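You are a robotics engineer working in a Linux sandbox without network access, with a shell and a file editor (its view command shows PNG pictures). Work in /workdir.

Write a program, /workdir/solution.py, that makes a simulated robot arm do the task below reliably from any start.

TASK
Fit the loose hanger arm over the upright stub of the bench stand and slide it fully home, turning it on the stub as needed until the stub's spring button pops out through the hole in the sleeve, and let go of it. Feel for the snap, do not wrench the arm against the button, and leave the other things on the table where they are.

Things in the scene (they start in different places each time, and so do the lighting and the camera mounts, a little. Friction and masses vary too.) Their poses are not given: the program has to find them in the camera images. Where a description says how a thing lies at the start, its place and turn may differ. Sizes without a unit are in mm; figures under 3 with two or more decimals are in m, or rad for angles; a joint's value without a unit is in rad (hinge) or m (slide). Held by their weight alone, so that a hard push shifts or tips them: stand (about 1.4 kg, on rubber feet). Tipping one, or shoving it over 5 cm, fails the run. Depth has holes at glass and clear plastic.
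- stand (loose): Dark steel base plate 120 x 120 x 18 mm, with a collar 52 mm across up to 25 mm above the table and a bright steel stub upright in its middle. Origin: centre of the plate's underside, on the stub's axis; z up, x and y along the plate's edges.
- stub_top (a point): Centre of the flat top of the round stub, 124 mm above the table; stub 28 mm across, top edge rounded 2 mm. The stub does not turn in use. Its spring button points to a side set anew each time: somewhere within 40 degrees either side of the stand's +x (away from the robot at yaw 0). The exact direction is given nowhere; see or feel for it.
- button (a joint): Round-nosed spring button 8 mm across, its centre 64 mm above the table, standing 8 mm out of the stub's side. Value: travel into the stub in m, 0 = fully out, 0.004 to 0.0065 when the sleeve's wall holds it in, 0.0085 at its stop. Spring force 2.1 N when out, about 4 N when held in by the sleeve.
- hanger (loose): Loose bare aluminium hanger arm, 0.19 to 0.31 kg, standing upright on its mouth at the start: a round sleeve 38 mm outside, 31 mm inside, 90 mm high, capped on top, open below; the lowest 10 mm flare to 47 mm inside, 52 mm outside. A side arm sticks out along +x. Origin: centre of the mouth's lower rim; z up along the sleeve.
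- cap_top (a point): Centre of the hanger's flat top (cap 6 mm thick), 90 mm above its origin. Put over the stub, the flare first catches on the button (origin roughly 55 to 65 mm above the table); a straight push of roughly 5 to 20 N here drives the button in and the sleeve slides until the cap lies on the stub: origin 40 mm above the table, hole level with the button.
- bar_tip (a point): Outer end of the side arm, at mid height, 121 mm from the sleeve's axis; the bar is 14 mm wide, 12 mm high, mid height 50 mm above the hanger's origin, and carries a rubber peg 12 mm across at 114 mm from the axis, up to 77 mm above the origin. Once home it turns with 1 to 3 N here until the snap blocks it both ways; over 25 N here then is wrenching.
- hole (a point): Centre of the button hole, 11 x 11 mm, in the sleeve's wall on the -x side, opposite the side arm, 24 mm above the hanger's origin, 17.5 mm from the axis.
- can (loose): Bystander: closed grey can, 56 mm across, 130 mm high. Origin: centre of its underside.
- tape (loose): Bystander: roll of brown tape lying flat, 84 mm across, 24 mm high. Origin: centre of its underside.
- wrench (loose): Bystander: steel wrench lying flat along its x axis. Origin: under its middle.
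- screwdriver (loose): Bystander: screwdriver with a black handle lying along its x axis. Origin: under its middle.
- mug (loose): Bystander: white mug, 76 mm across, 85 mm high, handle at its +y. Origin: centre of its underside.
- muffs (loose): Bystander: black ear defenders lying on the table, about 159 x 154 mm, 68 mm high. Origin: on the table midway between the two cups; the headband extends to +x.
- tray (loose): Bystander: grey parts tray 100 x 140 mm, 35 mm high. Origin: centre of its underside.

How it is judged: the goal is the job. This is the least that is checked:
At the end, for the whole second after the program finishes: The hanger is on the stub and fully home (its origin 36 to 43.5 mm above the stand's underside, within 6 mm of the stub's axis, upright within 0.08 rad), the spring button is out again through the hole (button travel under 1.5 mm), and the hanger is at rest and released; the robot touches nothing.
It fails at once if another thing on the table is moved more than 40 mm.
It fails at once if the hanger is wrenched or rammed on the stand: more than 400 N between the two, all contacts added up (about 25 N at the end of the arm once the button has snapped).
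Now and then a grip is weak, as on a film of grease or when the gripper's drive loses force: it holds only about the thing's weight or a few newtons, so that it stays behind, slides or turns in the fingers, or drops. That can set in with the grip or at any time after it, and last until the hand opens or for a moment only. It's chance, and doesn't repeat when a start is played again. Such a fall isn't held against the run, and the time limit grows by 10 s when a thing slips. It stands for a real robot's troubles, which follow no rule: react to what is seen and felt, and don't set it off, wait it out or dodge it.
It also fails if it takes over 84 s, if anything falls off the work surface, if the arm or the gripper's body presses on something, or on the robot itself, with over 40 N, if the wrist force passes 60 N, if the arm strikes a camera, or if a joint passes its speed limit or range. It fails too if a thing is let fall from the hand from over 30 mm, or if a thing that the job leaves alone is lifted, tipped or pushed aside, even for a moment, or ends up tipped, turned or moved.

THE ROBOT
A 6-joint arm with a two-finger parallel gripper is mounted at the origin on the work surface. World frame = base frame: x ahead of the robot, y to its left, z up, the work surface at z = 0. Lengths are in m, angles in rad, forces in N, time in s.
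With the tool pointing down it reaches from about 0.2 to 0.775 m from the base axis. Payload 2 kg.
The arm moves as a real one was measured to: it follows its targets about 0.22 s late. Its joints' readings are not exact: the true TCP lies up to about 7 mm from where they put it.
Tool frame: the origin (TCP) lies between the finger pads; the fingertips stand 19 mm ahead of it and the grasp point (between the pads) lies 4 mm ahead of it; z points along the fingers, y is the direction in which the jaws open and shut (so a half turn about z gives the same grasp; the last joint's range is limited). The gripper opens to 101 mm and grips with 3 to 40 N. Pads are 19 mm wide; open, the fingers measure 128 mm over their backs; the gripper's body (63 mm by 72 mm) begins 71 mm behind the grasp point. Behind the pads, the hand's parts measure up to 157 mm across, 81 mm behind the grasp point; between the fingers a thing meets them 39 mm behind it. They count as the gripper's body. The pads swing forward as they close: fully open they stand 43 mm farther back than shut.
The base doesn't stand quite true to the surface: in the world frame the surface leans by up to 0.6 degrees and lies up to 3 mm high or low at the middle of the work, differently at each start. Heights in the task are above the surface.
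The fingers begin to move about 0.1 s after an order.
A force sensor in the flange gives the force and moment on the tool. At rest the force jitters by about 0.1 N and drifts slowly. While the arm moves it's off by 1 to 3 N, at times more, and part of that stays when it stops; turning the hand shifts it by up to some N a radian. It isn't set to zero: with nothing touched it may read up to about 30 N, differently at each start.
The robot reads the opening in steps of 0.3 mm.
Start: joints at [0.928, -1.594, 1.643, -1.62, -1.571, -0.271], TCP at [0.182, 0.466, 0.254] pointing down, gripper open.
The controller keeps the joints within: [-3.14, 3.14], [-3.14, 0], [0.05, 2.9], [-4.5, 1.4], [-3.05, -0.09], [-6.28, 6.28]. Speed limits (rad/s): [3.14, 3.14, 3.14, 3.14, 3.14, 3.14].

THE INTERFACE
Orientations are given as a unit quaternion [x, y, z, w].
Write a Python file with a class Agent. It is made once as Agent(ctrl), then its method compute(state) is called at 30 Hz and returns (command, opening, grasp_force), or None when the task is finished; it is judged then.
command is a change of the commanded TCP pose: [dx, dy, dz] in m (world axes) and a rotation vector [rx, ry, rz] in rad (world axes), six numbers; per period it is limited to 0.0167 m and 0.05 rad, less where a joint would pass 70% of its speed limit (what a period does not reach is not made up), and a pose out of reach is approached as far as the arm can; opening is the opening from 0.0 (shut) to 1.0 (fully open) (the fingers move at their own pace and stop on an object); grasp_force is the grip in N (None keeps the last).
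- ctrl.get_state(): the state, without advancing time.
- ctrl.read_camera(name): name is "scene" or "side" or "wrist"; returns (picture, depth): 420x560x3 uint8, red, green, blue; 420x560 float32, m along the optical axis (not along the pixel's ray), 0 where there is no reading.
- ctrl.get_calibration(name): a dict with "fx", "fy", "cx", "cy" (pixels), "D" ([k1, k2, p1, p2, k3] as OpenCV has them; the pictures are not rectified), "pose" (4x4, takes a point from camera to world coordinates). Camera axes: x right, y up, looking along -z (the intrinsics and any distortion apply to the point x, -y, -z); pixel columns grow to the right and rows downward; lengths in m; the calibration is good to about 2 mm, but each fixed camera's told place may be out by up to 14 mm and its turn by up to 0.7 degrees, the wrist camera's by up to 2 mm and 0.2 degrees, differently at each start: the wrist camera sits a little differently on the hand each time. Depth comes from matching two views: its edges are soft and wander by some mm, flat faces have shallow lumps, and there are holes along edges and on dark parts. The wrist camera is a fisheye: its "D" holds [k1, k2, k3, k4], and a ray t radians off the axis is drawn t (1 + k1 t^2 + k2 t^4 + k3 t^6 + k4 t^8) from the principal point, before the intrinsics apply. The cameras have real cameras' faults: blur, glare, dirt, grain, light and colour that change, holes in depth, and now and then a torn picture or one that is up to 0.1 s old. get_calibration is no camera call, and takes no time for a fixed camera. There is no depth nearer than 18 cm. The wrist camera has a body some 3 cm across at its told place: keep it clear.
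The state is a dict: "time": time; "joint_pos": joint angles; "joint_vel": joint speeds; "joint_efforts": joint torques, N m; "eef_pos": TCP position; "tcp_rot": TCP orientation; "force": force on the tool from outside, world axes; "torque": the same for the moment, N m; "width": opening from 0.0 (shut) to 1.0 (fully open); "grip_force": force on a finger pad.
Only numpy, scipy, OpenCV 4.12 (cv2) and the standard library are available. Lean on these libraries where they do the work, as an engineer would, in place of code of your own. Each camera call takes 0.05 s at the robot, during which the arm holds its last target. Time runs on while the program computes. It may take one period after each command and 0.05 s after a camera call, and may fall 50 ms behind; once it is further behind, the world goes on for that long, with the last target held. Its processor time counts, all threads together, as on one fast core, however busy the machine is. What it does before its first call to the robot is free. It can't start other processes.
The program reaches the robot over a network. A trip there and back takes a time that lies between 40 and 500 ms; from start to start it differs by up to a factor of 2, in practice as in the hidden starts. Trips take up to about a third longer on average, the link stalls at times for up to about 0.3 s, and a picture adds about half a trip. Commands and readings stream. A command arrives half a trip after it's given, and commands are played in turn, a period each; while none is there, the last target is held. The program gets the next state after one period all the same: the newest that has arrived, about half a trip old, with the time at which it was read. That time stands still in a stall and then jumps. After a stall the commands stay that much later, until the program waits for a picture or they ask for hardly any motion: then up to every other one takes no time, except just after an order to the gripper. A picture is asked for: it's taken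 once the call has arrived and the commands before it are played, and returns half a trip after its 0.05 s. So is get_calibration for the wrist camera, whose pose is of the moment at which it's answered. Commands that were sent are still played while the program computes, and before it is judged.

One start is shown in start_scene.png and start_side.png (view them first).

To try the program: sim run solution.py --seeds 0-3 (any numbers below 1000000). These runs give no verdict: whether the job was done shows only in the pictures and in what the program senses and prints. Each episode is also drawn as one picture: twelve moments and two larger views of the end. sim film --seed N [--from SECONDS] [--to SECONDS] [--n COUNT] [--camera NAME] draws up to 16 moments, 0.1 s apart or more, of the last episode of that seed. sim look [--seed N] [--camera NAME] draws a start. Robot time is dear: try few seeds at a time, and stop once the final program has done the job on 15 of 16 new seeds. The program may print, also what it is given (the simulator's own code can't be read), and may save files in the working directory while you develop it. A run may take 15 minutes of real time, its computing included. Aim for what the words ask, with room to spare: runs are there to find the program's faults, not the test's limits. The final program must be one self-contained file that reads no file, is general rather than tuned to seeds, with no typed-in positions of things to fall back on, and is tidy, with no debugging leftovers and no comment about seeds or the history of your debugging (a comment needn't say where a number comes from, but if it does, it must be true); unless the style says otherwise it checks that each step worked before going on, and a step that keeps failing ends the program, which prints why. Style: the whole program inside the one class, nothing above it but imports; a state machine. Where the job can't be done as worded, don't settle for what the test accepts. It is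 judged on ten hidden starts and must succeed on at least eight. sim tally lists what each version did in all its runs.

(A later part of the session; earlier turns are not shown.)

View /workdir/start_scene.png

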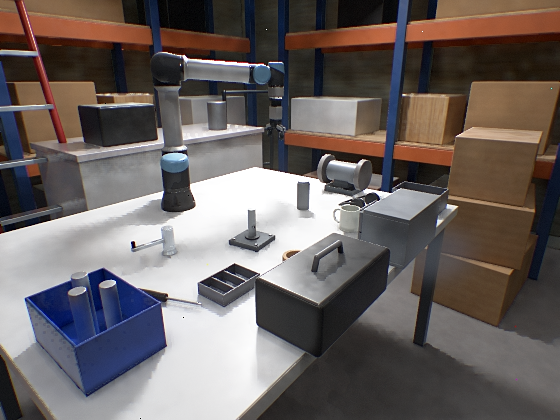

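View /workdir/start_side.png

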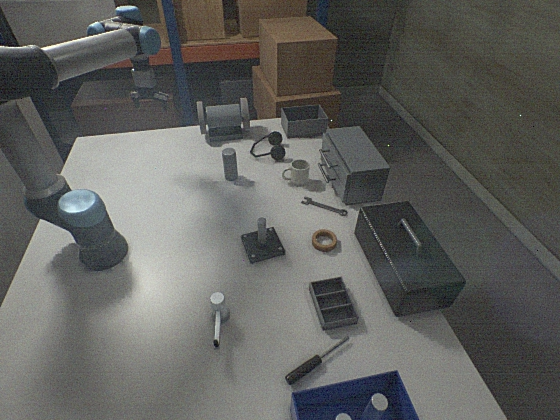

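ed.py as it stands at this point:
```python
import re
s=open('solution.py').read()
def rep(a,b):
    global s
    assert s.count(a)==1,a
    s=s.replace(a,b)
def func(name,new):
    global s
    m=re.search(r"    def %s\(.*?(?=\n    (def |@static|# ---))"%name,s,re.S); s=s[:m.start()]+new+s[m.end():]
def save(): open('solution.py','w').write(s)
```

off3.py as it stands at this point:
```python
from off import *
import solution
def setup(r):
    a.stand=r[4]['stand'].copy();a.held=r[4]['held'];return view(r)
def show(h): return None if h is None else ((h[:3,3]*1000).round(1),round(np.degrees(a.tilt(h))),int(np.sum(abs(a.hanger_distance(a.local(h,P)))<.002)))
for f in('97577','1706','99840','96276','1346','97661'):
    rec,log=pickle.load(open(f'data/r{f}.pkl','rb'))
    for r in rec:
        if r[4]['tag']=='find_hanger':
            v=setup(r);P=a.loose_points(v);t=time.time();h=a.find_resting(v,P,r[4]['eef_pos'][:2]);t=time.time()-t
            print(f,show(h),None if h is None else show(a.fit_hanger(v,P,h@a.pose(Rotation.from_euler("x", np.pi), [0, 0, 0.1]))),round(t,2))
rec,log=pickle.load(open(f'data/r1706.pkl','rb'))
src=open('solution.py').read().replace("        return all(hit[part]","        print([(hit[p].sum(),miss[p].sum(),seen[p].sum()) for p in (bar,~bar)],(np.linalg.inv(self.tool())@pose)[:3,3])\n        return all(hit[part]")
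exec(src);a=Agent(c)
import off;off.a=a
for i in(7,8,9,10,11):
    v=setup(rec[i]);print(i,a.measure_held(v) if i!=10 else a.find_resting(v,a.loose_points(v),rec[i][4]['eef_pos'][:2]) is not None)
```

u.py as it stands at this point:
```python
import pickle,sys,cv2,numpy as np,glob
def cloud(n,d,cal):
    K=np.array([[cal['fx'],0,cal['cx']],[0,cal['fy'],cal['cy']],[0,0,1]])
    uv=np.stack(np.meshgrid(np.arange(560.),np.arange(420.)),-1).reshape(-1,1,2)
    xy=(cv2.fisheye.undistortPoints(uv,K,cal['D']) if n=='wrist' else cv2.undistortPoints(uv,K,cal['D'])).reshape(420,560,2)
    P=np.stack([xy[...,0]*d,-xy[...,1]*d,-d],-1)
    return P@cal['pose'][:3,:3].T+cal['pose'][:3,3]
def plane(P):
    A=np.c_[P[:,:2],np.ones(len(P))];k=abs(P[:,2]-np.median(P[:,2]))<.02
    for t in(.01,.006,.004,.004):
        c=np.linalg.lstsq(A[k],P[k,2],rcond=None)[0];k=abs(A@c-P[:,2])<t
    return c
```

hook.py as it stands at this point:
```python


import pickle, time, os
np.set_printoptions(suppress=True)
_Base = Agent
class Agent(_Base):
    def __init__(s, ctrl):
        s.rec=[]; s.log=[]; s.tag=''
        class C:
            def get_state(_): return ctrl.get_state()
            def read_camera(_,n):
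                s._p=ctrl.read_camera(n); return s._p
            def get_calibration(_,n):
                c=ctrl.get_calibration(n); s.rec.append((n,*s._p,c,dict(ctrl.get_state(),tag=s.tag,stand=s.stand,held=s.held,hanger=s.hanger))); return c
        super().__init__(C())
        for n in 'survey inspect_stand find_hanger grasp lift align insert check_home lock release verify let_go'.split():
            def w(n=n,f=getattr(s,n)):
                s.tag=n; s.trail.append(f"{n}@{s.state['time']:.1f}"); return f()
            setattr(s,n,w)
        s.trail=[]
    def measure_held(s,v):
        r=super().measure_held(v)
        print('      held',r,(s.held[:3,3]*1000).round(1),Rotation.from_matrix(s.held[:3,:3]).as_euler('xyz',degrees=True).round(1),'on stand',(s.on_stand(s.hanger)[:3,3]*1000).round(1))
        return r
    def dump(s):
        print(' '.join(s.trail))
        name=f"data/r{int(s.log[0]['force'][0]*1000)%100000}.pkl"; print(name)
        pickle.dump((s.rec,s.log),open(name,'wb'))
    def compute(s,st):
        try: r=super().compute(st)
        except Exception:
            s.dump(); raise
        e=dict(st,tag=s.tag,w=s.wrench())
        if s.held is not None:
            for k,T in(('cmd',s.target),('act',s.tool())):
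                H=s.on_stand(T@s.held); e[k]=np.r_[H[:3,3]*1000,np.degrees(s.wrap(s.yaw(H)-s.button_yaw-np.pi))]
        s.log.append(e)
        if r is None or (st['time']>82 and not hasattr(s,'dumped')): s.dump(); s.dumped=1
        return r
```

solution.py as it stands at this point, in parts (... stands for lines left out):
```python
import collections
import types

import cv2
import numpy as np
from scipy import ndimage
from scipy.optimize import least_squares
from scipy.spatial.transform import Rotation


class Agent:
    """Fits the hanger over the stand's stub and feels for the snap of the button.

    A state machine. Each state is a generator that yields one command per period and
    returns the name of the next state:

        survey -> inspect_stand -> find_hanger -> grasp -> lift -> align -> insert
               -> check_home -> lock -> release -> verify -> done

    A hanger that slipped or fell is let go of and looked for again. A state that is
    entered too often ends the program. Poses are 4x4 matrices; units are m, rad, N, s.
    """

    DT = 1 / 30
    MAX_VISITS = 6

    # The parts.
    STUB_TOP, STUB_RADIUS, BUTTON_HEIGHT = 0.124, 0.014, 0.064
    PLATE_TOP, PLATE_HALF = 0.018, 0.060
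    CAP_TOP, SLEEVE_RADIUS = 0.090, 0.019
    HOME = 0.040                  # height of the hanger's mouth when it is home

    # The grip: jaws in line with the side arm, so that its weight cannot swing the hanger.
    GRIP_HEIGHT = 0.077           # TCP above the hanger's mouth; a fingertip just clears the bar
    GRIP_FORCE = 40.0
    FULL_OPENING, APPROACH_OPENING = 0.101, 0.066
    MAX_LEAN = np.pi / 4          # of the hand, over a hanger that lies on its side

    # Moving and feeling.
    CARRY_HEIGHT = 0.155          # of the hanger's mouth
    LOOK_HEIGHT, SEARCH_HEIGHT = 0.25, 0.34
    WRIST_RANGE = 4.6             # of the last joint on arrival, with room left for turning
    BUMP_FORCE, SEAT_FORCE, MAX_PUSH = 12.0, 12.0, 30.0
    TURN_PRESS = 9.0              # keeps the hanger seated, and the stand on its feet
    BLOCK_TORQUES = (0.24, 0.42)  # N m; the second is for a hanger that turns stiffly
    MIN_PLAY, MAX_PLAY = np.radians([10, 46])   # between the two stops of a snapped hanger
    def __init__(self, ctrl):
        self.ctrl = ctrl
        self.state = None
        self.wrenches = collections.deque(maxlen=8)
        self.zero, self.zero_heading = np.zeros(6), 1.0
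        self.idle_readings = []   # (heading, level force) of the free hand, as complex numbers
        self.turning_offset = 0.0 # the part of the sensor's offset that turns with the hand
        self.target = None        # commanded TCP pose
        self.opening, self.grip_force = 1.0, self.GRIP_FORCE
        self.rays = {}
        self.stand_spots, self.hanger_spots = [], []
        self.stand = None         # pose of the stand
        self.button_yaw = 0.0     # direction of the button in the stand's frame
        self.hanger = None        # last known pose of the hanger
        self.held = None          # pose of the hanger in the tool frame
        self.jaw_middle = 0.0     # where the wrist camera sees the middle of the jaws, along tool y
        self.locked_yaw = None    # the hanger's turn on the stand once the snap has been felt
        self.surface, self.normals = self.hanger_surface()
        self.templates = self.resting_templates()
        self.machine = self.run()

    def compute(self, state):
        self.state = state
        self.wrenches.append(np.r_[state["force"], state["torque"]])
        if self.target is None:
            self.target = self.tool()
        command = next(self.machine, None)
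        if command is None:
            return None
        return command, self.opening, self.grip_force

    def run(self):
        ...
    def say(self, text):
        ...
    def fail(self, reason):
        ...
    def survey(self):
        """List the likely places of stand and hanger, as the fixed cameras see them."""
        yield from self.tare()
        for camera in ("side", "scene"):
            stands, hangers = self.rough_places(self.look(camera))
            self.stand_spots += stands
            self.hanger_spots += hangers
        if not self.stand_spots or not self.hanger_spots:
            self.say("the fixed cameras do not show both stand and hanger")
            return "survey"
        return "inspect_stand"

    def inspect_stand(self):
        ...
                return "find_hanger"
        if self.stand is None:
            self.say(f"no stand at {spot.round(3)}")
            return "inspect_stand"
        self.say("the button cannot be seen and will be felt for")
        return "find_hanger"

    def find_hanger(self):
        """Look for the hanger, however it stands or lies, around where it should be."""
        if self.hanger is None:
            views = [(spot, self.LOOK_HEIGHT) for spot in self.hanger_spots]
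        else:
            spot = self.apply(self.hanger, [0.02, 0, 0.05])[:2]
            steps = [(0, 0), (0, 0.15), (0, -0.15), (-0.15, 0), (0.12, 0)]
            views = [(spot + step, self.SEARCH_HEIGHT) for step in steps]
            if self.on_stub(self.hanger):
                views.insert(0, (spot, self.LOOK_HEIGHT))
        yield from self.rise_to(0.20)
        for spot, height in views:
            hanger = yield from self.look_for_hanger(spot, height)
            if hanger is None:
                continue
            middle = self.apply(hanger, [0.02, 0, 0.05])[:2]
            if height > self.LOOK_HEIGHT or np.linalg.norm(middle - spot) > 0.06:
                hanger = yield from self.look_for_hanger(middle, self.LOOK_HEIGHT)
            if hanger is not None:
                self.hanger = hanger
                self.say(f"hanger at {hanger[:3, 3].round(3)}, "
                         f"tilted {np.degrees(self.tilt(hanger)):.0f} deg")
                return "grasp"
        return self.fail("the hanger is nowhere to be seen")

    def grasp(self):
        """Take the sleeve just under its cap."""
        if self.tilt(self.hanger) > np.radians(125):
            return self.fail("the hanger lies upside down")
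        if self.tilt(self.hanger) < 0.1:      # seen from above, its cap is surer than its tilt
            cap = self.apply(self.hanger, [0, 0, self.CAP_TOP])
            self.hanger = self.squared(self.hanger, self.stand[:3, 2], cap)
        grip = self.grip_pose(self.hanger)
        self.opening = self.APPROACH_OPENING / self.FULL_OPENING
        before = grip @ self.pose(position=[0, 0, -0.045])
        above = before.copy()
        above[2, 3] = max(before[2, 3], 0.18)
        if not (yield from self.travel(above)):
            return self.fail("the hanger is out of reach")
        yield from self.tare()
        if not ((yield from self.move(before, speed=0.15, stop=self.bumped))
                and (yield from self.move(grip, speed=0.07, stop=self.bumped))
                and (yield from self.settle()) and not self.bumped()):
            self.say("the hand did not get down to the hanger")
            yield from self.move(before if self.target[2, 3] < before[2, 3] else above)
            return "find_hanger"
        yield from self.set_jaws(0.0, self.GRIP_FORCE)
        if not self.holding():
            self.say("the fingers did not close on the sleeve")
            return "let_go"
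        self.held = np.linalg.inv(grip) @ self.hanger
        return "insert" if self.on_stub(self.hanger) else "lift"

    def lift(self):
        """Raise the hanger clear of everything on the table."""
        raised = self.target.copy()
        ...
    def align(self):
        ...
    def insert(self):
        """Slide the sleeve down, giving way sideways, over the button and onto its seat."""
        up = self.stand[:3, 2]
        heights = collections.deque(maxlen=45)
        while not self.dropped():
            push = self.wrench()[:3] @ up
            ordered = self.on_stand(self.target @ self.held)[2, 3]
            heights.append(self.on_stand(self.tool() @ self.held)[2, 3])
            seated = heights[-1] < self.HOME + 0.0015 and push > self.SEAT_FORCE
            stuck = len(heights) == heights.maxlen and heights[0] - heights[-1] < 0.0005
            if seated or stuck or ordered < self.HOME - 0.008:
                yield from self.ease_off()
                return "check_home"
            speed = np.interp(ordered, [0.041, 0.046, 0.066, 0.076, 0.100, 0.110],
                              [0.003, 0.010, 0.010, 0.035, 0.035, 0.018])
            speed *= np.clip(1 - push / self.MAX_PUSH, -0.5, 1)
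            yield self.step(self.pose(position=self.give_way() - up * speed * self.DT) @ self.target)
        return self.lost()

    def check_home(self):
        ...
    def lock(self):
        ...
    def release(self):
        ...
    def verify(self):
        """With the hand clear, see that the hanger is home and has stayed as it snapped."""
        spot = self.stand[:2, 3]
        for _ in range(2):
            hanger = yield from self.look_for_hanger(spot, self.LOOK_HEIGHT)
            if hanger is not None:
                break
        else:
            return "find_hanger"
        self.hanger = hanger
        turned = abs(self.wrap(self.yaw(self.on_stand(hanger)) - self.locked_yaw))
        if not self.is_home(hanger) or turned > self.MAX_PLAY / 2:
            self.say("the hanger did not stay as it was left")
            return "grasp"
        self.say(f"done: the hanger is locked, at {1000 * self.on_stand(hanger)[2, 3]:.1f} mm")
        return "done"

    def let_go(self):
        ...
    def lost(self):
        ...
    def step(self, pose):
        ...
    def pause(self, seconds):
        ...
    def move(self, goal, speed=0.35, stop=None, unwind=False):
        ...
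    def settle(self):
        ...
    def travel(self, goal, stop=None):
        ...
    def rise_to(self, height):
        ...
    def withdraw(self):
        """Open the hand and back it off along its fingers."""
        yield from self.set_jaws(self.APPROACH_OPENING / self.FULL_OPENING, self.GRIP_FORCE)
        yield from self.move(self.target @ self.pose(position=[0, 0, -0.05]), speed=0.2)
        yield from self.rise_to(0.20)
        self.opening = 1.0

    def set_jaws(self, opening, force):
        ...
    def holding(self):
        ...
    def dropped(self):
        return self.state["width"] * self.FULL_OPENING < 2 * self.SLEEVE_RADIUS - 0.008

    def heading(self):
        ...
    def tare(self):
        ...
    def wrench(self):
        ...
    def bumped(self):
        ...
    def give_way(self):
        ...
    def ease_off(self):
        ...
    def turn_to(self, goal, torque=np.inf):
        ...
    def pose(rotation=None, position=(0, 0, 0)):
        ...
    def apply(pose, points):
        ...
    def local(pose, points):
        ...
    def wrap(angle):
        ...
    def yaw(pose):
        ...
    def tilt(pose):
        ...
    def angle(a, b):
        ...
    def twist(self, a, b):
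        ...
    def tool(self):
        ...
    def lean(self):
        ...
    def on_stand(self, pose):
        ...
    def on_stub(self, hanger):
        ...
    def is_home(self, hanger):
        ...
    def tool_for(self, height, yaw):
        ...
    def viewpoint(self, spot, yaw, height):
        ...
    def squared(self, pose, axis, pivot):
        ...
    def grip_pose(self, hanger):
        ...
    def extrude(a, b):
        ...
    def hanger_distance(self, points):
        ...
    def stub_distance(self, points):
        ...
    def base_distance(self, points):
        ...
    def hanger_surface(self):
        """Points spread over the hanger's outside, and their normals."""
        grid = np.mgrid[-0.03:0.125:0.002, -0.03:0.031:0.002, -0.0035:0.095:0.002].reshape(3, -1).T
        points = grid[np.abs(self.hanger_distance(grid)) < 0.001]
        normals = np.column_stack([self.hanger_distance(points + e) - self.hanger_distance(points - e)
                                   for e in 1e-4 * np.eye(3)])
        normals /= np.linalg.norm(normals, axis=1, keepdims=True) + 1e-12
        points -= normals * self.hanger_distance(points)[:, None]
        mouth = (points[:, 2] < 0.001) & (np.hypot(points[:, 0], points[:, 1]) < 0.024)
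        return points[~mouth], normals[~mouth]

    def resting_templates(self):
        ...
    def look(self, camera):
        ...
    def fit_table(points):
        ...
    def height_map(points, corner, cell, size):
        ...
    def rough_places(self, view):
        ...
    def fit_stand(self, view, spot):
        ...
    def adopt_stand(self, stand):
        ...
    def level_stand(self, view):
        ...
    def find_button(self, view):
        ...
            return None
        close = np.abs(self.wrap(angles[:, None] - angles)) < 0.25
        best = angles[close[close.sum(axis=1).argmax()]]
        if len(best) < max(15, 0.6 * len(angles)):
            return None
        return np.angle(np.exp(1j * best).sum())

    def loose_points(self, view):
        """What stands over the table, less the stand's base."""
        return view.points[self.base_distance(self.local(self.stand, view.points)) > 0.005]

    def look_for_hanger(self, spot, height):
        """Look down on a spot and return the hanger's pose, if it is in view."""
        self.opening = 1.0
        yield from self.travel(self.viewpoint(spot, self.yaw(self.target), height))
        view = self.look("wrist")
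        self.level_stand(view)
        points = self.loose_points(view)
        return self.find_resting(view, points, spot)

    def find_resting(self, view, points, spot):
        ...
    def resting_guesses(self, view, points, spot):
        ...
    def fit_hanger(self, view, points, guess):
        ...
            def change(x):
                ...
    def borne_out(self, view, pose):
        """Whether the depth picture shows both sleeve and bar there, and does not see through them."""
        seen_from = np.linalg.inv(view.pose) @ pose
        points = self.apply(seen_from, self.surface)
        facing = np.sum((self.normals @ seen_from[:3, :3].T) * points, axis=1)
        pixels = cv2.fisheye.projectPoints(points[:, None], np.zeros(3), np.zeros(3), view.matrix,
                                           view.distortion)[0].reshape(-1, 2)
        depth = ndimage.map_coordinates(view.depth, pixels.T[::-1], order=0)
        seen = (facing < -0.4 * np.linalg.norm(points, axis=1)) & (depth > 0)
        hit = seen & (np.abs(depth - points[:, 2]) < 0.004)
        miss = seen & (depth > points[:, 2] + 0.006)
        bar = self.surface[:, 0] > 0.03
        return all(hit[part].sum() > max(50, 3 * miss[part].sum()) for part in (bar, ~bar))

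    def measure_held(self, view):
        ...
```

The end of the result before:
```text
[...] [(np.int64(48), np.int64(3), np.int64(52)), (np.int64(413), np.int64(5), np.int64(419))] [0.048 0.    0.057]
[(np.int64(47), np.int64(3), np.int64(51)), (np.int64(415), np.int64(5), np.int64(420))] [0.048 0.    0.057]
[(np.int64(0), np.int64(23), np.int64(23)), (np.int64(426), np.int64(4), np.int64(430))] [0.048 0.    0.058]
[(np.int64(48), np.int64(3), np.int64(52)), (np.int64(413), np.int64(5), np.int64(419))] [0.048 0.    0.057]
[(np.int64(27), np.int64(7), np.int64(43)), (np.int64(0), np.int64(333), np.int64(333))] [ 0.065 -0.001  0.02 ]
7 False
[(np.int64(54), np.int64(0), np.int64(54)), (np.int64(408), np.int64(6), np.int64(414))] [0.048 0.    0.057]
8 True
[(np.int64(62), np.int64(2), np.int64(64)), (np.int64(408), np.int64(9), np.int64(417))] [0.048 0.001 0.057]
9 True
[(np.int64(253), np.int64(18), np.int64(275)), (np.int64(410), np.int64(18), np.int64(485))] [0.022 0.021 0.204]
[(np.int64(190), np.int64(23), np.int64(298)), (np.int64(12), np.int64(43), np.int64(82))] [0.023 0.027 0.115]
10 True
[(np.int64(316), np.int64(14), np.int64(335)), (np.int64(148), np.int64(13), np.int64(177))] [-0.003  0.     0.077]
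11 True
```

```bash
cd /workdir; python3 - <<'E'
from ed import *
rep("np.mgrid[-0.03:0.125:0.002, -0.03:0.031:0.002, -0.0035:0.095:0.002]","np.mgrid[-0.0305:0.125:0.002, -0.0305:0.031:0.002, -0.0035:0.095:0.002]")
rep("""        seen_from = np.linalg.inv(view.pose) @ pose
""","""        points = self.apply(pose, self.surface)
        if np.min(points[:, 2] - points[:, :2] @ view.plane[:2]) < view.plane[2] - 0.007:
            return False          # it would be sunk in the table
        seen_from = np.linalg.inv(view.pose) @ pose
""")
save()
E
python3 off3.py | sed 's/np.int64//g'
```

```text
97577 (array([ 502.1, -277.1,    6.7]), 2, 3226) None 0.14
97577 (array([551.2, -27. ,  31.6]), 94, 2247) None 0.16
97577 (array([551.4, -27. ,  31.9]), 95, 4544) None 0.12
1706 (array([ 458.2, -325.8,    4.5]), 0, 3195) None 0.13
1706 (array([524.2, -57.2,  30.8]), 95, 2270) None 0.11
1706 (array([524.9, -58.1,  31.4]), 95, 4135) None 0.09
1706 (array([601.8,  -4.4,  45.5]), 1, 4540) None 0.11
99840 (array([ 490.1, -378.4,    5.7]), 1, 3047) None 0.09
99840 None None 0.42
99840 None None 0.37
99840 (array([ 555.6, -107.4,   31.5]), 94, 2945) None 0.09
99840 (array([ 555.7, -107.2,   31. ]), 94, 4444) None 0.12
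99840 (array([591.1,  78.2,  45.3]), 1, 4531) None 0.12
96276 (array([ 608.7, -312.9,    2.8]), 1, 3232) None 0.15
96276 (array([474.4,   9.3,  26.4]), 95, 2339) None 0.18
96276 (array([475.2,  10.8,  25.8]), 95, 4382) None 0.11
96276 (array([453.5, -81.3,  40.6]), 2, 4407) None 0.12
1346 (array([494.4, 437.2,   9.8]), 1, 3383) None 0.12
1346 (array([501.6, 366.5,  35. ]), 96, 2960) None 0.1
1346 (array([501.8, 366.5,  35.1]), 96, 4551) None 0.12
1346 (array([616.1,  49. ,  47.5]), 1, 4587) None 0.14
97661 (array([400.2, 354.2,  10.1]), 0, 3484) None 0.14
97661 (array([427.4, 352.6,  19.1]), 24, 2550) None 0.11
97661 (array([426.5, 353.7,  19.4]), 24, 3494) None 0.15
[((287), (0), (288)), ((431), (8), (439))] [0.048 0.    0.057]
7 True
[((290), (0), (290)), ((430), (6), (436))] [0.048 0.    0.057]
8 True
[((304), (0), (304)), ((421), (8), (430))] [0.048 0.001 0.057]
9 True
[((266), (43), (324)), ((414), (21), (503))] [0.022 0.021 0.204]
[((175), (34), (293)), ((4), (36), (64))] [0.023 0.027 0.115]
10 True
[((358), (23), (390)), ((154), (15), (188))] [-0.003  0.     0.077]
11 True
```

```bash
cd /workdir; python3 - <<'E'
from ed import *
rep("""            self.say("the fingers did not close on the sleeve")
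            return "let_go"
""","""            self.say("the fingers did not close on the sleeve")
            return "let_go"
        if self.state["grip_force"] < self.GRIP_FORCE / 2:
            self.say("the grip is weak")
            return "let_go"
""")
rep("turned > self.MAX_PLAY / 2","turned > 0.14")
rep("[0.003, 0.010, 0.010, 0.035, 0.035, 0.018]","[0.003, 0.011, 0.011, 0.040, 0.040, 0.022]")
save()
E
cat > t_ins.py <<'E'
_B2=Agent
class Agent(_B2):
    t0=None
    def compute(s,st):
        r=super().compute(st)
        if s.tag=='insert' and s.t0 is None: s.t0=st['time']
        if r and s.t0 and st['time']-s.t0<0.4: return r[0],0.5,r[2]
        return r
    def verify(s):
        n=yield from _B2.verify(s)
        if n=='done':
            y=s.yaw(s.hanger)+np.pi
            P=s.pose(Rotation.from_euler('xyz',[np.pi,0.6,y]),s.stand[:3,3]+[.03*np.cos(y),.03*np.sin(y),.17])
            yield from s.travel(P); s.look('wrist')
        return n
E
for k in 1 2; do (cat solution.py hook.py t_drop.py; echo "K=$k") > dev$k.py; sim run dev$k.py --seeds $((8+k)) > o$k.txt & done; cat solution.py hook.py t_ins.py > dev3.py; sim run dev3.py --seeds 12 > o3.txt; wait; cat o[123].txt
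```

```text
seed 9: ran (74.98 s, 1.23 s of it while the program computed)
  peaks (forces smoothed over 0.04 s; joint_speed as a share of its limit): {'wrist_N': 11.08, 'joint_speed': 0.4}
  printed:
      3.7 s  stand at [0.649 0.059], button at 32 deg
      6.1 s  hanger at [ 0.502 -0.277  0.007], tilted 2 deg
     15.4 s  the hanger slipped out of the fingers
     20.2 s  hanger at [ 0.668 -0.015  0.031], tilted 95 deg
     25.8 s  the fingers did not close on the sleeve
     31.7 s  hanger at [ 0.67  -0.015  0.032], tilted 95 deg
     37.2 s  the fingers did not close on the sleeve
     43.1 s  hanger at [ 0.668 -0.015  0.031], tilted 94 deg
     48.6 s  the fingers did not close on the sleeve
     54.5 s  hanger at [ 0.668 -0.014  0.031], tilted 94 deg
     60.1 s  the fingers did not close on the sleeve
     66.2 s  hanger at [ 0.668 -0.014  0.031], tilted 94 deg
     71.6 s  the fingers did not close on the sleeve
     73.6 s  giving up: step 'find_hanger' was tried 6 times
    survey@0.0 inspect_stand@0.5 find_hanger@3.7 grasp@6.1 lift@11.0 align@12.0 let_go@15.4 find_hanger@17.0 grasp@20.2 let_go@25.8 find_hanger@27.8 grasp@31.7 let_go@37.2 find_hanger@39.2 grasp@43.1 let_go@48.6 find_hanger@50.6 grasp@54.5 let_go@60.1 find_hanger@62.1 grasp@66.2 let_go@71.6
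    data/r97577.pkl
seed 9 drawn, picture: /workdir/pics/film_25_9.png
1 run
seed 10: stopped at 30.08 s: the arm or the gripper's body pressed on something with over 40 N (30.08 s, 0.86 s of it while the program computed)
  peaks (forces smoothed over 0.04 s; joint_speed as a share of its limit): {'wrist_N': 5.78, 'joint_speed': 0.48}
  printed:
      3.6 s  stand at [ 0.598 -0.003], button at 3 deg
      6.1 s  hanger at [ 0.458 -0.326  0.005], tilted 1 deg
     16.3 s  the hanger slipped out of the fingers
     25.4 s  hanger at [ 0.52  -0.202  0.031], tilted 94 deg
seed 10 drawn, picture: /workdir/pics/film_24_10.png
1 run
seed 12: ran (46.21 s, 0.39 s of it while the program computed)
  peaks (forces smoothed over 0.04 s; joint_speed as a share of its limit): {'wrist_N': 16.54, 'joint_speed': 0.42}
  printed:
      3.7 s  stand at [0.661 0.003], button at 29 deg
      5.9 s  hanger at [ 0.46  -0.251  0.007], tilted 2 deg
          held True [ 1.3  1.8 77.5] [179.6  -0.4 -89.8] on stand [ 23.8 -40.1 151.6]
     16.7 s  the hanger slipped out of the fingers
     21.4 s  hanger at [0.662 0.008 0.049], tilted 3 deg
          held True [ 1.5  4.1 77. ] [179.4  -2.  -89.8] on stand [ 0.3  1.7 40.8]
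          held True [ 1.1  3.7 77. ] [179.8  -1.7 -89.6] on stand [ 0.   1.  40.6]
          held True [ 2.4  3.6 77. ] [178.8  -1.6 -90.2] on stand [-0.5  3.1 40.6]
     35.3 s  snapped: blocked both ways, 37 deg apart
     41.0 s  done: the hanger is locked, at 40.3 mm
    survey@0.0 inspect_stand@0.4 find_hanger@3.7 grasp@5.9 lift@10.2 align@11.2 insert@15.9 let_go@16.7 find_hanger@18.2 grasp@21.4 insert@25.4 check_home@27.6 lock@27.9 release@37.8 verify@39.6
    data/r2212.pkl
seed 12 drawn, picture: /workdir/pics/film_26_12.png
1 run
```

```bash
cd /workdir; sim film --seed 10 --from 25 --to 30.1 --n 6 --camera scene; python3 - <<'E'
from u import *
np.set_printoptions(suppress=True,precision=2,linewidth=170,floatmode='fixed')
rec,log=pickle.load(open('data/r97577.pkl','rb'))
for e in log[::5]:
    if 24<e['time']<26.5: print(f"{e['time']:.1f}",e['tag'][:5],(e['eef_pos']*1000).round(),e['w'][:3],f"{e['width']*101:.1f}",e['grip_force'])
a=rec[6][1];b=pickle.load(open('data/r2212.pkl','rb'))[0][-1][1]
cv2.imwrite('m.png',np.hstack([cv2.resize(a,None,fx=1.5,fy=1.5),cv2.resize(b[30:240,140:420],None,fx=3,fy=3)])[...,::-1])
E
ls -t pics | head -1
```

View /workdir/m.png

View /workdir/pics/film_24_10.png

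```text
picture: /workdir/pics/part_1_10.png
24.1 grasp [ 683.00 -124.00   59.00] [ 0.28 -0.60  0.06] 66.0 0.0
24.2 grasp [ 682.00 -121.00   55.00] [ 0.25 -0.47 -0.25] 66.0 0.0
24.4 grasp [ 682.00 -115.00   49.00] [ 0.26 -0.76 -0.24] 66.0 0.0
24.6 grasp [ 681.00 -107.00   42.00] [ 0.69 -0.38 -0.65] 66.0 0.0
24.7 grasp [680.00 -99.00  35.00] [ 0.30  0.09 -0.01] 66.0 0.0
24.9 grasp [679.00 -93.00  31.00] [ 0.10  0.20 -0.45] 66.0 0.0
25.1 grasp [678.00 -91.00  29.00] [-0.05 -0.29 -0.21] 66.0 0.0
25.2 grasp [678.00 -91.00  28.00] [-0.06 -0.18 -0.06] 66.0 0.0
25.4 grasp [678.00 -91.00  28.00] [-0.03 -0.36  0.09] 66.0 0.0
25.6 grasp [679.00 -91.00  29.00] [ 1.75 -0.23  2.24] 53.7 1.4574478366381827
25.7 grasp [679.00 -91.00  29.00] [-0.58 -2.03  9.73] 48.8 36.091848131272855
25.9 let_g [679.00 -91.00  29.00] [-0.59 -1.98  9.62] 48.8 36.09579289444582
26.1 let_g [679.00 -91.00  29.00] [-0.16 -0.76  1.25] 52.9 0.007319644444252874
26.2 let_g [678.00 -91.00  28.00] [ 0.02 -0.10  0.07] 66.0 0.0
26.4 let_g [678.00 -91.00  28.00] [ 0.00 -0.19  0.02] 66.0 0.0
part_1_10.png
```

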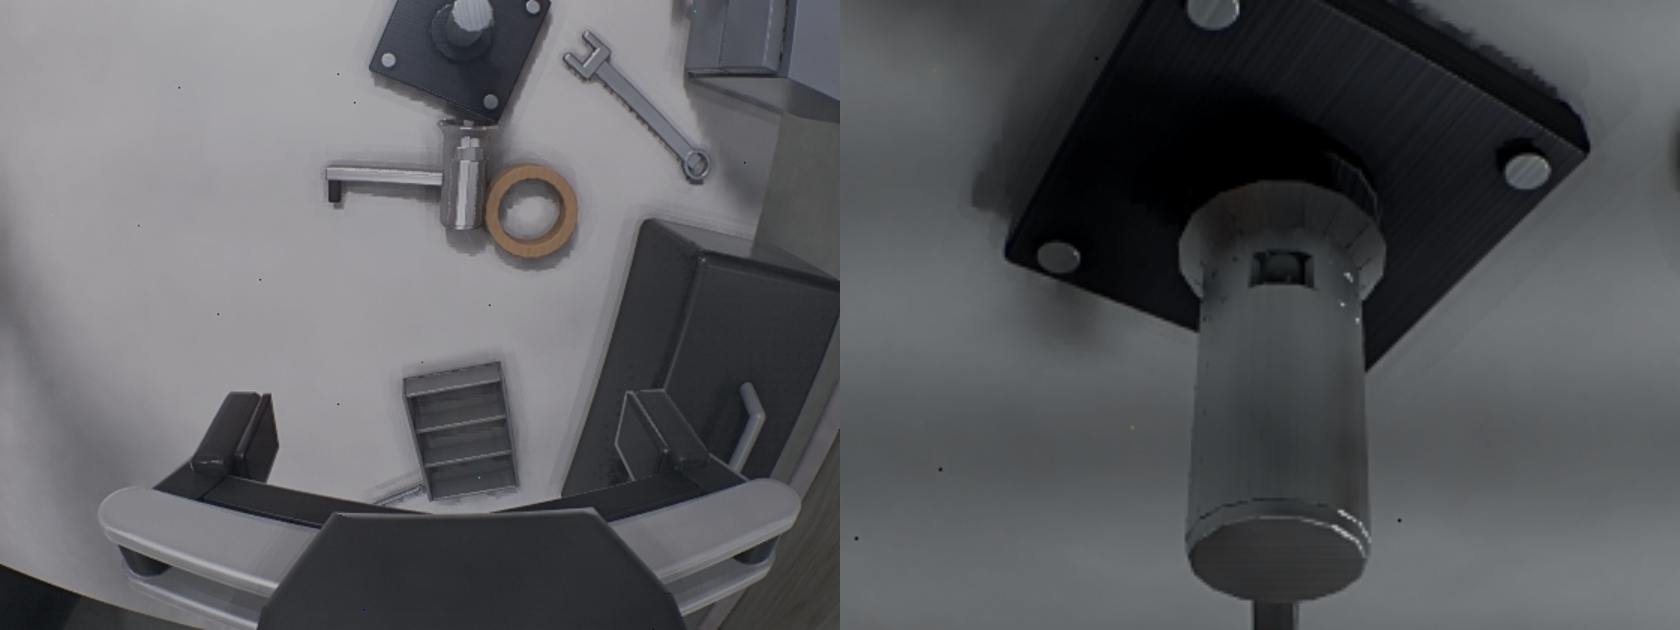

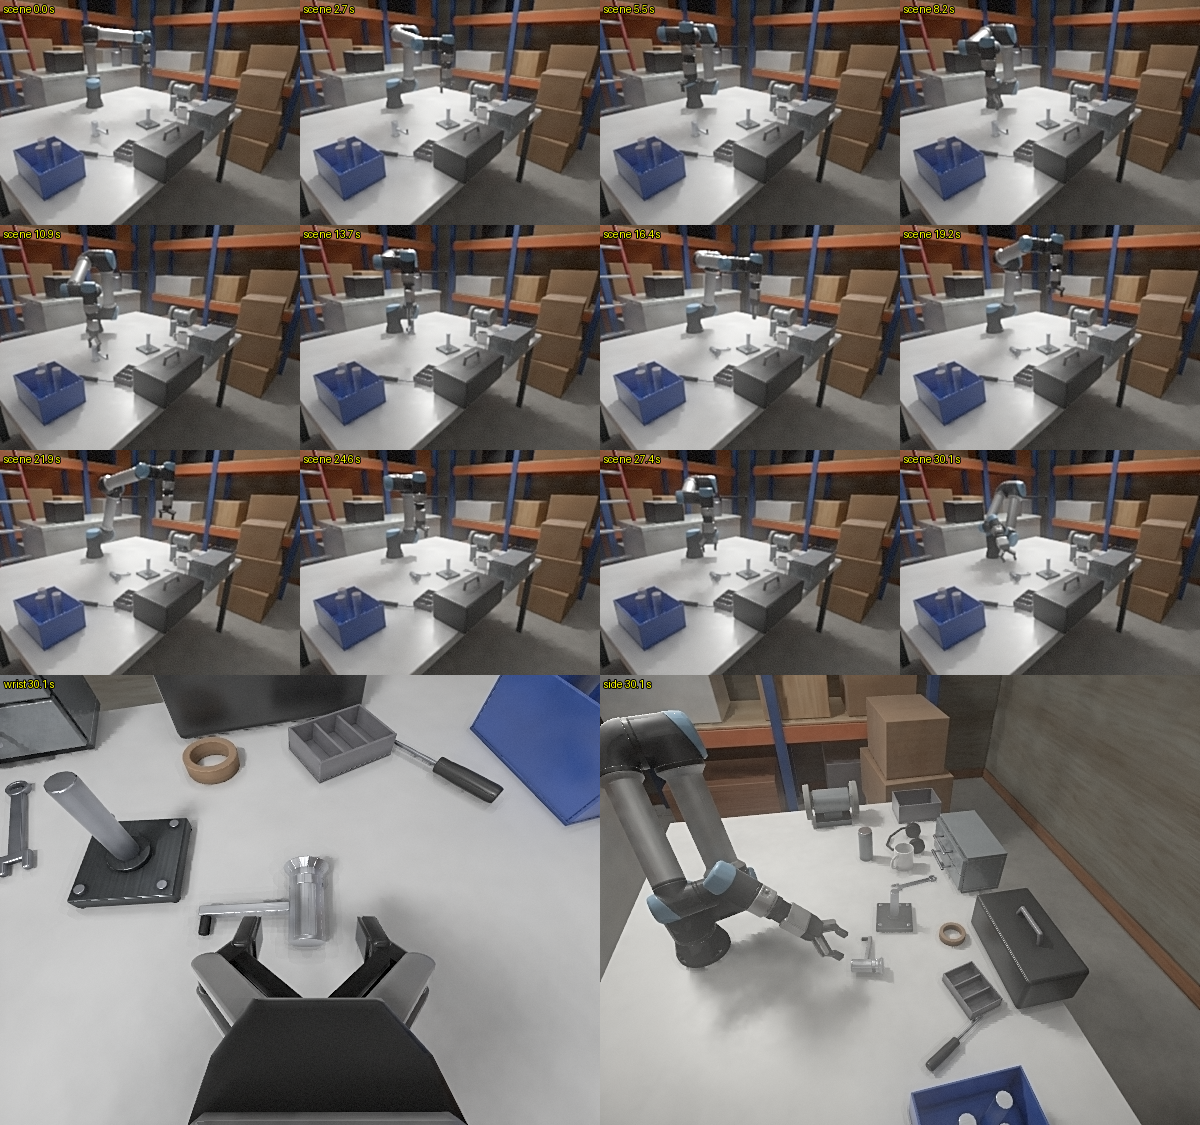

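```bash
cd /workdir; python3 - <<'E'
from ed import *
import ed
rep("from scipy.spatial.transform","from scipy.spatial import cKDTree\nfrom scipy.spatial.transform")
rep("""    A hanger that slipped or fell is let go of and looked for again. A state that is
    entered too often ends the program. Poses are 4x4 matrices; units are m, rad, N, s.
""","""    A grip that slips leads to let_go, and from there to find_hanger again. A fallen hanger
    is picked up as it lies, after shift has moved it if the hand has no room there. A state
    that is entered too often ends the program. Poses are 4x4 matrices; units are m, rad, N, s.
""")
rep("""        self.stand = None         # pose of the stand
""","""        self.clutter = None       # what stood on the table at the start, as the side camera saw it
        self.nearby = None        # what stood around the hanger when it was last found
        self.stand = None         # pose of the stand
""")
rep("""            stands, hangers = self.rough_places(self.look(camera))
""","""            view = self.look(camera)
            if camera == "side":
                self.clutter = view.points[(view.heights > 0.008) & (view.heights < 0.2)]
            stands, hangers = self.rough_places(view)
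""")
func("find_hanger",'''    def find_hanger(self):
        """Look for the hanger, however it stands or lies, around where it should be."""
        yield from self.rise_to(0.20)
        if self.hanger is None:
            views = [(spot, self.LOOK_HEIGHT) for spot in self.hanger_spots]
        else:
            spot = self.middle(self.hanger)
            likely = None if self.on_stub(self.hanger) else self.newcomer()
            views = [(spot if likely is None else likely, self.LOOK_HEIGHT)]
            views += [(spot + step, self.SEARCH_HEIGHT)
                      for step in ((0, 0), (0, 0.15), (0, -0.15), (-0.15, 0), (0.12, 0))]
        for spot, height in views:
            hanger = yield from self.look_for_hanger(spot, height)
            if hanger is not None and (height > self.LOOK_HEIGHT
                                       or np.linalg.norm(self.middle(hanger) - spot) > 0.06):
                hanger = yield from self.look_for_hanger(self.middle(hanger), self.LOOK_HEIGHT)
            if hanger is None:
                continue
            self.hanger, tilt = hanger, self.tilt(hanger)
            self.say(f"hanger at {hanger[:3, 3].round(3)}, tilted {np.degrees(tilt):.0f} deg")
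            if tilt > np.radians(125):
                return self.fail("the hanger lies upside down")
            if tilt > self.MAX_LEAN and not self.has_room(self.grip_pose(hanger), self.nearby):
                return "shift"
            return "grasp"
        return self.fail("the hanger is nowhere to be seen")

    def shift(self):
        """Move a lying hanger, by its bar, to where the slanting hand has room to take it."""
        place = self.roomy_place()
        grip = self.bar_grip_pose(self.hanger)
        if place is None or not self.has_room(grip, self.nearby, self.BAR_OPENING):
            return self.fail("the hanger lies where it cannot be taken without touching other things")
        if not (yield from self.reach_for(grip, self.BAR_OPENING)):
            return "find_hanger"
        yield from self.set_jaws(0.0)
        self.held = np.linalg.inv(grip) @ self.hanger
        down = place @ np.linalg.inv(self.held)
        up = self.pose(position=[0, 0, self.CARRY_HEIGHT])

        def bar_lost():
            return abs(self.gap() - self.BAR_HEIGHT) > 0.005

        if not ((yield from self.move(up @ grip, speed=0.25, stop=bar_lost))
                and (yield from self.travel(up @ down, stop=bar_lost))
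                and (yield from self.move(down, speed=0.15, stop=bar_lost))):
            return self.lost()
        yield from self.settle()
        self.hanger = place
        return "let_go"
''')
func("grasp",'''    def grasp(self):
        """Take the sleeve just under its cap."""
        if self.tilt(self.hanger) < 0.1:      # seen from above, its cap is surer than its tilt
            cap = self.apply(self.hanger, [0, 0, self.CAP_TOP])
            self.hanger = self.squared(self.hanger, self.stand[:3, 2], cap)
        grip = self.grip_pose(self.hanger)
        if not (yield from self.reach_for(grip, self.SLEEVE_OPENING)):
            return "find_hanger"
        yield from self.set_jaws(0.0)
        if abs(self.gap() - 2 * self.SLEEVE_RADIUS) > 0.005:
            self.say("the fingers did not close on the sleeve")
            return "let_go"
        if self.state["grip_force"] < self.GRIP_FORCE / 2:
            self.say("the grip is weak")
            return "let_go"
        self.held = np.linalg.inv(grip) @ self.hanger
        return "insert" if self.on_stub(self.hanger) else "lift"
''')
func("withdraw",'''    def reach_for(self, grip, gap):
        """Bring the open hand to a grip pose, from above and then along its fingers."""
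        self.gap_order = self.approach_gap = gap
        before = grip @ self.pose(position=[0, 0, -0.045])
        above = before.copy()
        above[2, 3] = max(before[2, 3], 0.18)
        if (yield from self.travel(above)):
            yield from self.tare()
            if ((yield from self.move(before, speed=0.15, stop=self.bumped))
                    and (yield from self.move(grip, speed=0.07, stop=self.bumped))
                    and (yield from self.settle()) and not self.bumped()):
                return True
            yield from self.move(before if self.target[2, 3] < before[2, 3] else above)
        self.say("the hand did not get to the hanger")
        return False

    def withdraw(self):
        """Open the hand as far as it came in, and back it off along its fingers."""
        yield from self.set_jaws(self.approach_gap)
        yield from self.move(self.target @ self.pose(position=[0, 0, -0.05]), speed=0.2)
        yield from self.rise_to(0.20)
''')
func("set_jaws",'''    def set_jaws(self, gap):
        """Close the fingers on whatever is there, or open them to a gap; wait until they stop."""
        self.gap_order = gap
        gaps = collections.deque(maxlen=6)
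        yield from self.pause(0.4)
        for _ in range(60):
            gaps.append(self.gap())
            if len(gaps) == gaps.maxlen and np.ptp(gaps) < 0.0004:
                if gap == 0.0 or abs(gaps[-1] - gap) < 0.005:
                    break
            yield np.zeros(6)
''')
func("holding",'''    def gap(self):
        return self.state["width"] * self.FULL_OPENING
''')
rep("""self.state["width"] * self.FULL_OPENING < 2""","""self.gap() < 2""")
rep("self.opening, self.grip_force = 1.0, self.GRIP_FORCE","self.gap_order = self.approach_gap = self.FULL_OPENING")
rep("return command, self.opening, self.grip_force","return command, self.gap_order / self.FULL_OPENING, self.GRIP_FORCE")
rep("        self.opening = 1.0\n","        self.gap_order = self.FULL_OPENING\n")
rep("FULL_OPENING, APPROACH_OPENING = 0.101, 0.066","FULL_OPENING, SLEEVE_OPENING, BAR_OPENING = 0.101, 0.066, 0.036")
rep("CAP_TOP, SLEEVE_RADIUS = 0.090, 0.019","CAP_TOP, SLEEVE_RADIUS, BAR_HEIGHT = 0.090, 0.019, 0.012")
rep("""        return self.find_resting(view, points, spot)
""","""        hanger = self.find_resting(view, points, spot)
        if hanger is not None:
            self.nearby = view.points[self.hanger_distance(self.local(hanger, view.points)) > 0.006]
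        return hanger
""")
rep('''    def loose_points(self''','''    def newcomer(self):
        """Where the side camera shows something that was not there at the start, if anywhere."""
        view = self.look("side")
        points = view.points[(view.heights > 0.015) & (view.heights < 0.14)]
        new = points[cKDTree(self.clutter).query(points, distance_upper_bound=0.02)[0] > 0.015]
        if len(new) < 30:
            return None
        groups = max(cKDTree(new).query_ball_point(new, 0.04), key=len)
        return new[groups, :2].mean(axis=0) if len(groups) >= 30 else None

    def loose_points(self'''.replace("groups","group"))
func("grip_pose",'''    def middle(self, hanger):
        return self.apply(hanger, [0.02, 0, 0.05])[:2]

    @staticmethod
    def hand_pose(jaws, approach, position):
        pose = np.eye(4)
        pose[:3] = np.column_stack([np.cross(jaws, approach), jaws, approach, position])
        return pose

    def nearer_way(self, jaws):
        """Of a jaw direction and its opposite, the one that the hand turns less for."""
        return jaws * np.copysign(1, jaws @ self.target[:3, 1])

    def grip_pose(self, hanger):
        """Along the sleeve's axis if it stands; slanting, camera uppermost, if it lies."""
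        axis, tilt = hanger[:3, 2], self.tilt(hanger)
        if tilt < self.MAX_LEAN:
            approach, jaws = -axis, self.nearer_way(hanger[:3, 0])
        else:
            outward = np.r_[axis[:2], 0] / np.linalg.norm(axis[:2])
            lean = max(tilt - self.MAX_LEAN, self.MAX_LEAN * 0.9)
            approach = -np.sin(lean) * outward - [0, 0, np.cos(lean)]
            jaws = np.cross([0, 0, 1], outward)
        grasp_point = self.apply(hanger, [0, 0, self.GRIP_HEIGHT - 0.004])
        return self.hand_pose(jaws, approach, grasp_point - 0.004 * approach - self.jaw_middle * jaws)

    def bar_grip_pose(self, hanger):
        """Straight down on the bar of a lying hanger, close to the sleeve."""
        jaws = np.r_[hanger[:2, 2], 0] / np.linalg.norm(hanger[:2, 2])
        position = self.apply(hanger, [0.045, 0, 0.05]) + [0, 0, 0.008]
        return self.hand_pose(self.nearer_way(jaws), [0, 0, -1], position)

    def has_room(self, grip, obstacles, gap=SLEEVE_OPENING):
        """Whether the arm neither folds onto itself nor overreaches, and the hand is clear."""
        wrist = self.apply(grip, [0, 0, -0.37])
        if not 0.32 < np.hypot(*wrist[:2]) < 0.76:
            return False
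        x, y, z = self.local(grip, obstacles).T
        depths = [-0.40, -0.20, -0.07, -0.03, 0.0]
        half_x = np.interp(z, depths, [0.13, 0.07, 0.04, 0.017, 0.013])
        half_y = np.interp(z, depths, [0.13, 0.07, 0.08, gap / 2 + 0.025, gap / 2 + 0.016])
        return np.sum((np.abs(x) < half_x) & (np.abs(y) < half_y) & (z < 0.02)) < 25

    def roomy_place(self):
        """The nearest pose on the table, clear of other things, where the lying hanger can be taken."""
        start = min(self.hanger_spots, key=lambda spot: np.linalg.norm(spot - self.first_seen))
        obstacles = self.clutter[np.linalg.norm(self.clutter[:, :2] - start, axis=1) > 0.04][::2]
        places = []
        for radius in (0.38, 0.44, 0.50):
            for bearing in np.radians(np.arange(-50, 51, 10)):
                for side in (-1, 1):
                    turn = bearing + side * np.pi / 2 - np.arctan2(self.hanger[1, 2], self.hanger[0, 2])
                    place = self.pose(Rotation.from_euler("z", turn)) @ self.hanger
                    place[:2, 3] += radius * np.array([np.cos(bearing), np.sin(bearing)]) - self.middle(place)
                    place[2, 3] += 0.002 - self.apply(self.on_stand(place), self.surface)[:, 2].min()
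                    places.append((np.linalg.norm(place[:2, 3] - self.hanger[:2, 3])
                                   + 0.2 * abs(self.wrap(turn)), place))
        for _, place in sorted(places, key=lambda item: item[0]):
            if (np.sum(self.hanger_distance(self.local(place, obstacles)) < 0.05) < 10
                    and self.has_room(self.grip_pose(place), obstacles)):
                return place
        return None
''')
rep("""        start = min(self.hanger_spots, key=lambda spot: np.linalg.norm(spot - self.first_seen))
        obstacles = self.clutter[np.linalg.norm(self.clutter[:, :2] - start, axis=1) > 0.04][::2]
""","""        obstacles = self.clutter[::2]
""")
save()
E
sed -i 's/find_hanger grasp lift/find_hanger shift grasp lift/' hook.py
for k in 1 2; do (cat solution.py hook.py t_drop.py; echo "K=$k") > dev$k.py; sim run dev$k.py --seeds $((8+k)) > o$k.txt & done; wait; cat o[12].txt
```

```text
seed 9: ran (78.71 s, 0.58 s of it while the program computed)
  peaks (forces smoothed over 0.04 s; joint_speed as a share of its limit): {'wrist_N': 18.55, 'joint_speed': 0.4}
  printed:
      3.6 s  stand at [0.649 0.059], button at 31 deg
      5.9 s  hanger at [ 0.502 -0.277  0.007], tilted 2 deg
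     15.3 s  the hanger slipped out of the fingers
     18.6 s  hanger at [ 0.667 -0.015  0.031], tilted 94 deg
     32.7 s  hanger at [0.456 0.052 0.032], tilted 95 deg
          held True [47.7  2.3 56.1] [135.2  -4.7 -94.8] on stand [  3.2  -1.8 156.7]
          held True [48.1  2.4 55.7] [134.5  -4.7 -94.6] on stand [ 0.1  0.8 40.4]
     53.5 s  the hanger is home; taking a straight grip to turn it
     57.6 s  hanger at [0.653 0.064 0.045], tilted 1 deg
          held True [ 1.7  2.7 77. ] [179.7  -0.3 -90. ] on stand [-0.1  0.6 40.5]
          held True [ 1.7  2.4 77.2] [179.7  -0.1 -89.9] on stand [-0.5 -0.8 40.4]
          held True [ 2.   2.5 77.1] [179.5  -0.2 -90.3] on stand [-1.1  0.3 40.5]
     71.4 s  snapped: blocked both ways, 32 deg apart
     77.2 s  done: the hanger is locked, at 40.0 mm
    survey@0.0 inspect_stand@0.5 find_hanger@3.6 grasp@5.9 lift@10.9 align@11.9 let_go@15.3 find_hanger@16.8 shift@18.6 let_go@29.0 find_hanger@31.0 grasp@32.7 lift@39.9 align@41.1 insert@45.6 check_home@53.2 let_go@53.5 find_hanger@55.3 grasp@57.6 insert@61.6 check_home@63.4 lock@63.8 release@74.0 verify@75.7
    data/r97577.pkl
seed 9 drawn, picture: /workdir/pics/film_27_9.png
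1 run
seed 10: ran (67.73 s, 0.35 s of it while the program computed)
  peaks (forces smoothed over 0.04 s; joint_speed as a share of its limit): {'wrist_N': 20.6, 'joint_speed': 0.48}
  printed:
      3.6 s  stand at [ 0.598 -0.003], button at 1 deg
      5.9 s  hanger at [ 0.458 -0.326  0.005], tilted 0 deg
     16.1 s  the hanger slipped out of the fingers
     19.7 s  hanger at [ 0.545 -0.129  0.031], tilted 95 deg
          held True [48.8  0.4 57.8] [135.2  -5.  -94.7] on stand [ -0.   -3.5 153. ]
          held True [48.9  0.6 57.4] [134.9  -5.1 -94.6] on stand [ 0.8  0.5 40.9]
     42.4 s  the hanger is home; taking a straight grip to turn it
     46.4 s  hanger at [ 0.602 -0.004  0.045], tilted 1 deg
          held True [ 1.4  0.4 77.2] [179.8   0.  -90.2] on stand [ 0.9  1.2 40.5]
          held True [ 1.2  0.4 77. ] [179.8  -0.1 -89.9] on stand [ 0.6 -0.5 40.8]
          held True [ 1.5  0.4 77. ] [179.6  -0.1 -90.3] on stand [-0.   1.9 40.7]
     60.5 s  snapped: blocked both ways, 33 deg apart
     66.3 s  done: the hanger is locked, at 40.7 mm
    survey@0.0 inspect_stand@0.5 find_hanger@3.6 grasp@5.9 lift@11.4 align@12.4 let_go@16.1 find_hanger@17.6 grasp@19.7 lift@27.4 align@28.7 insert@34.5 check_home@42.0 let_go@42.4 find_hanger@44.2 grasp@46.4 insert@50.4 check_home@52.2 lock@52.6 release@63.1 verify@64.8
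    data/r1706.pkl
seed 10 drawn, picture: /workdir/pics/film_28_10.png
1 run
```

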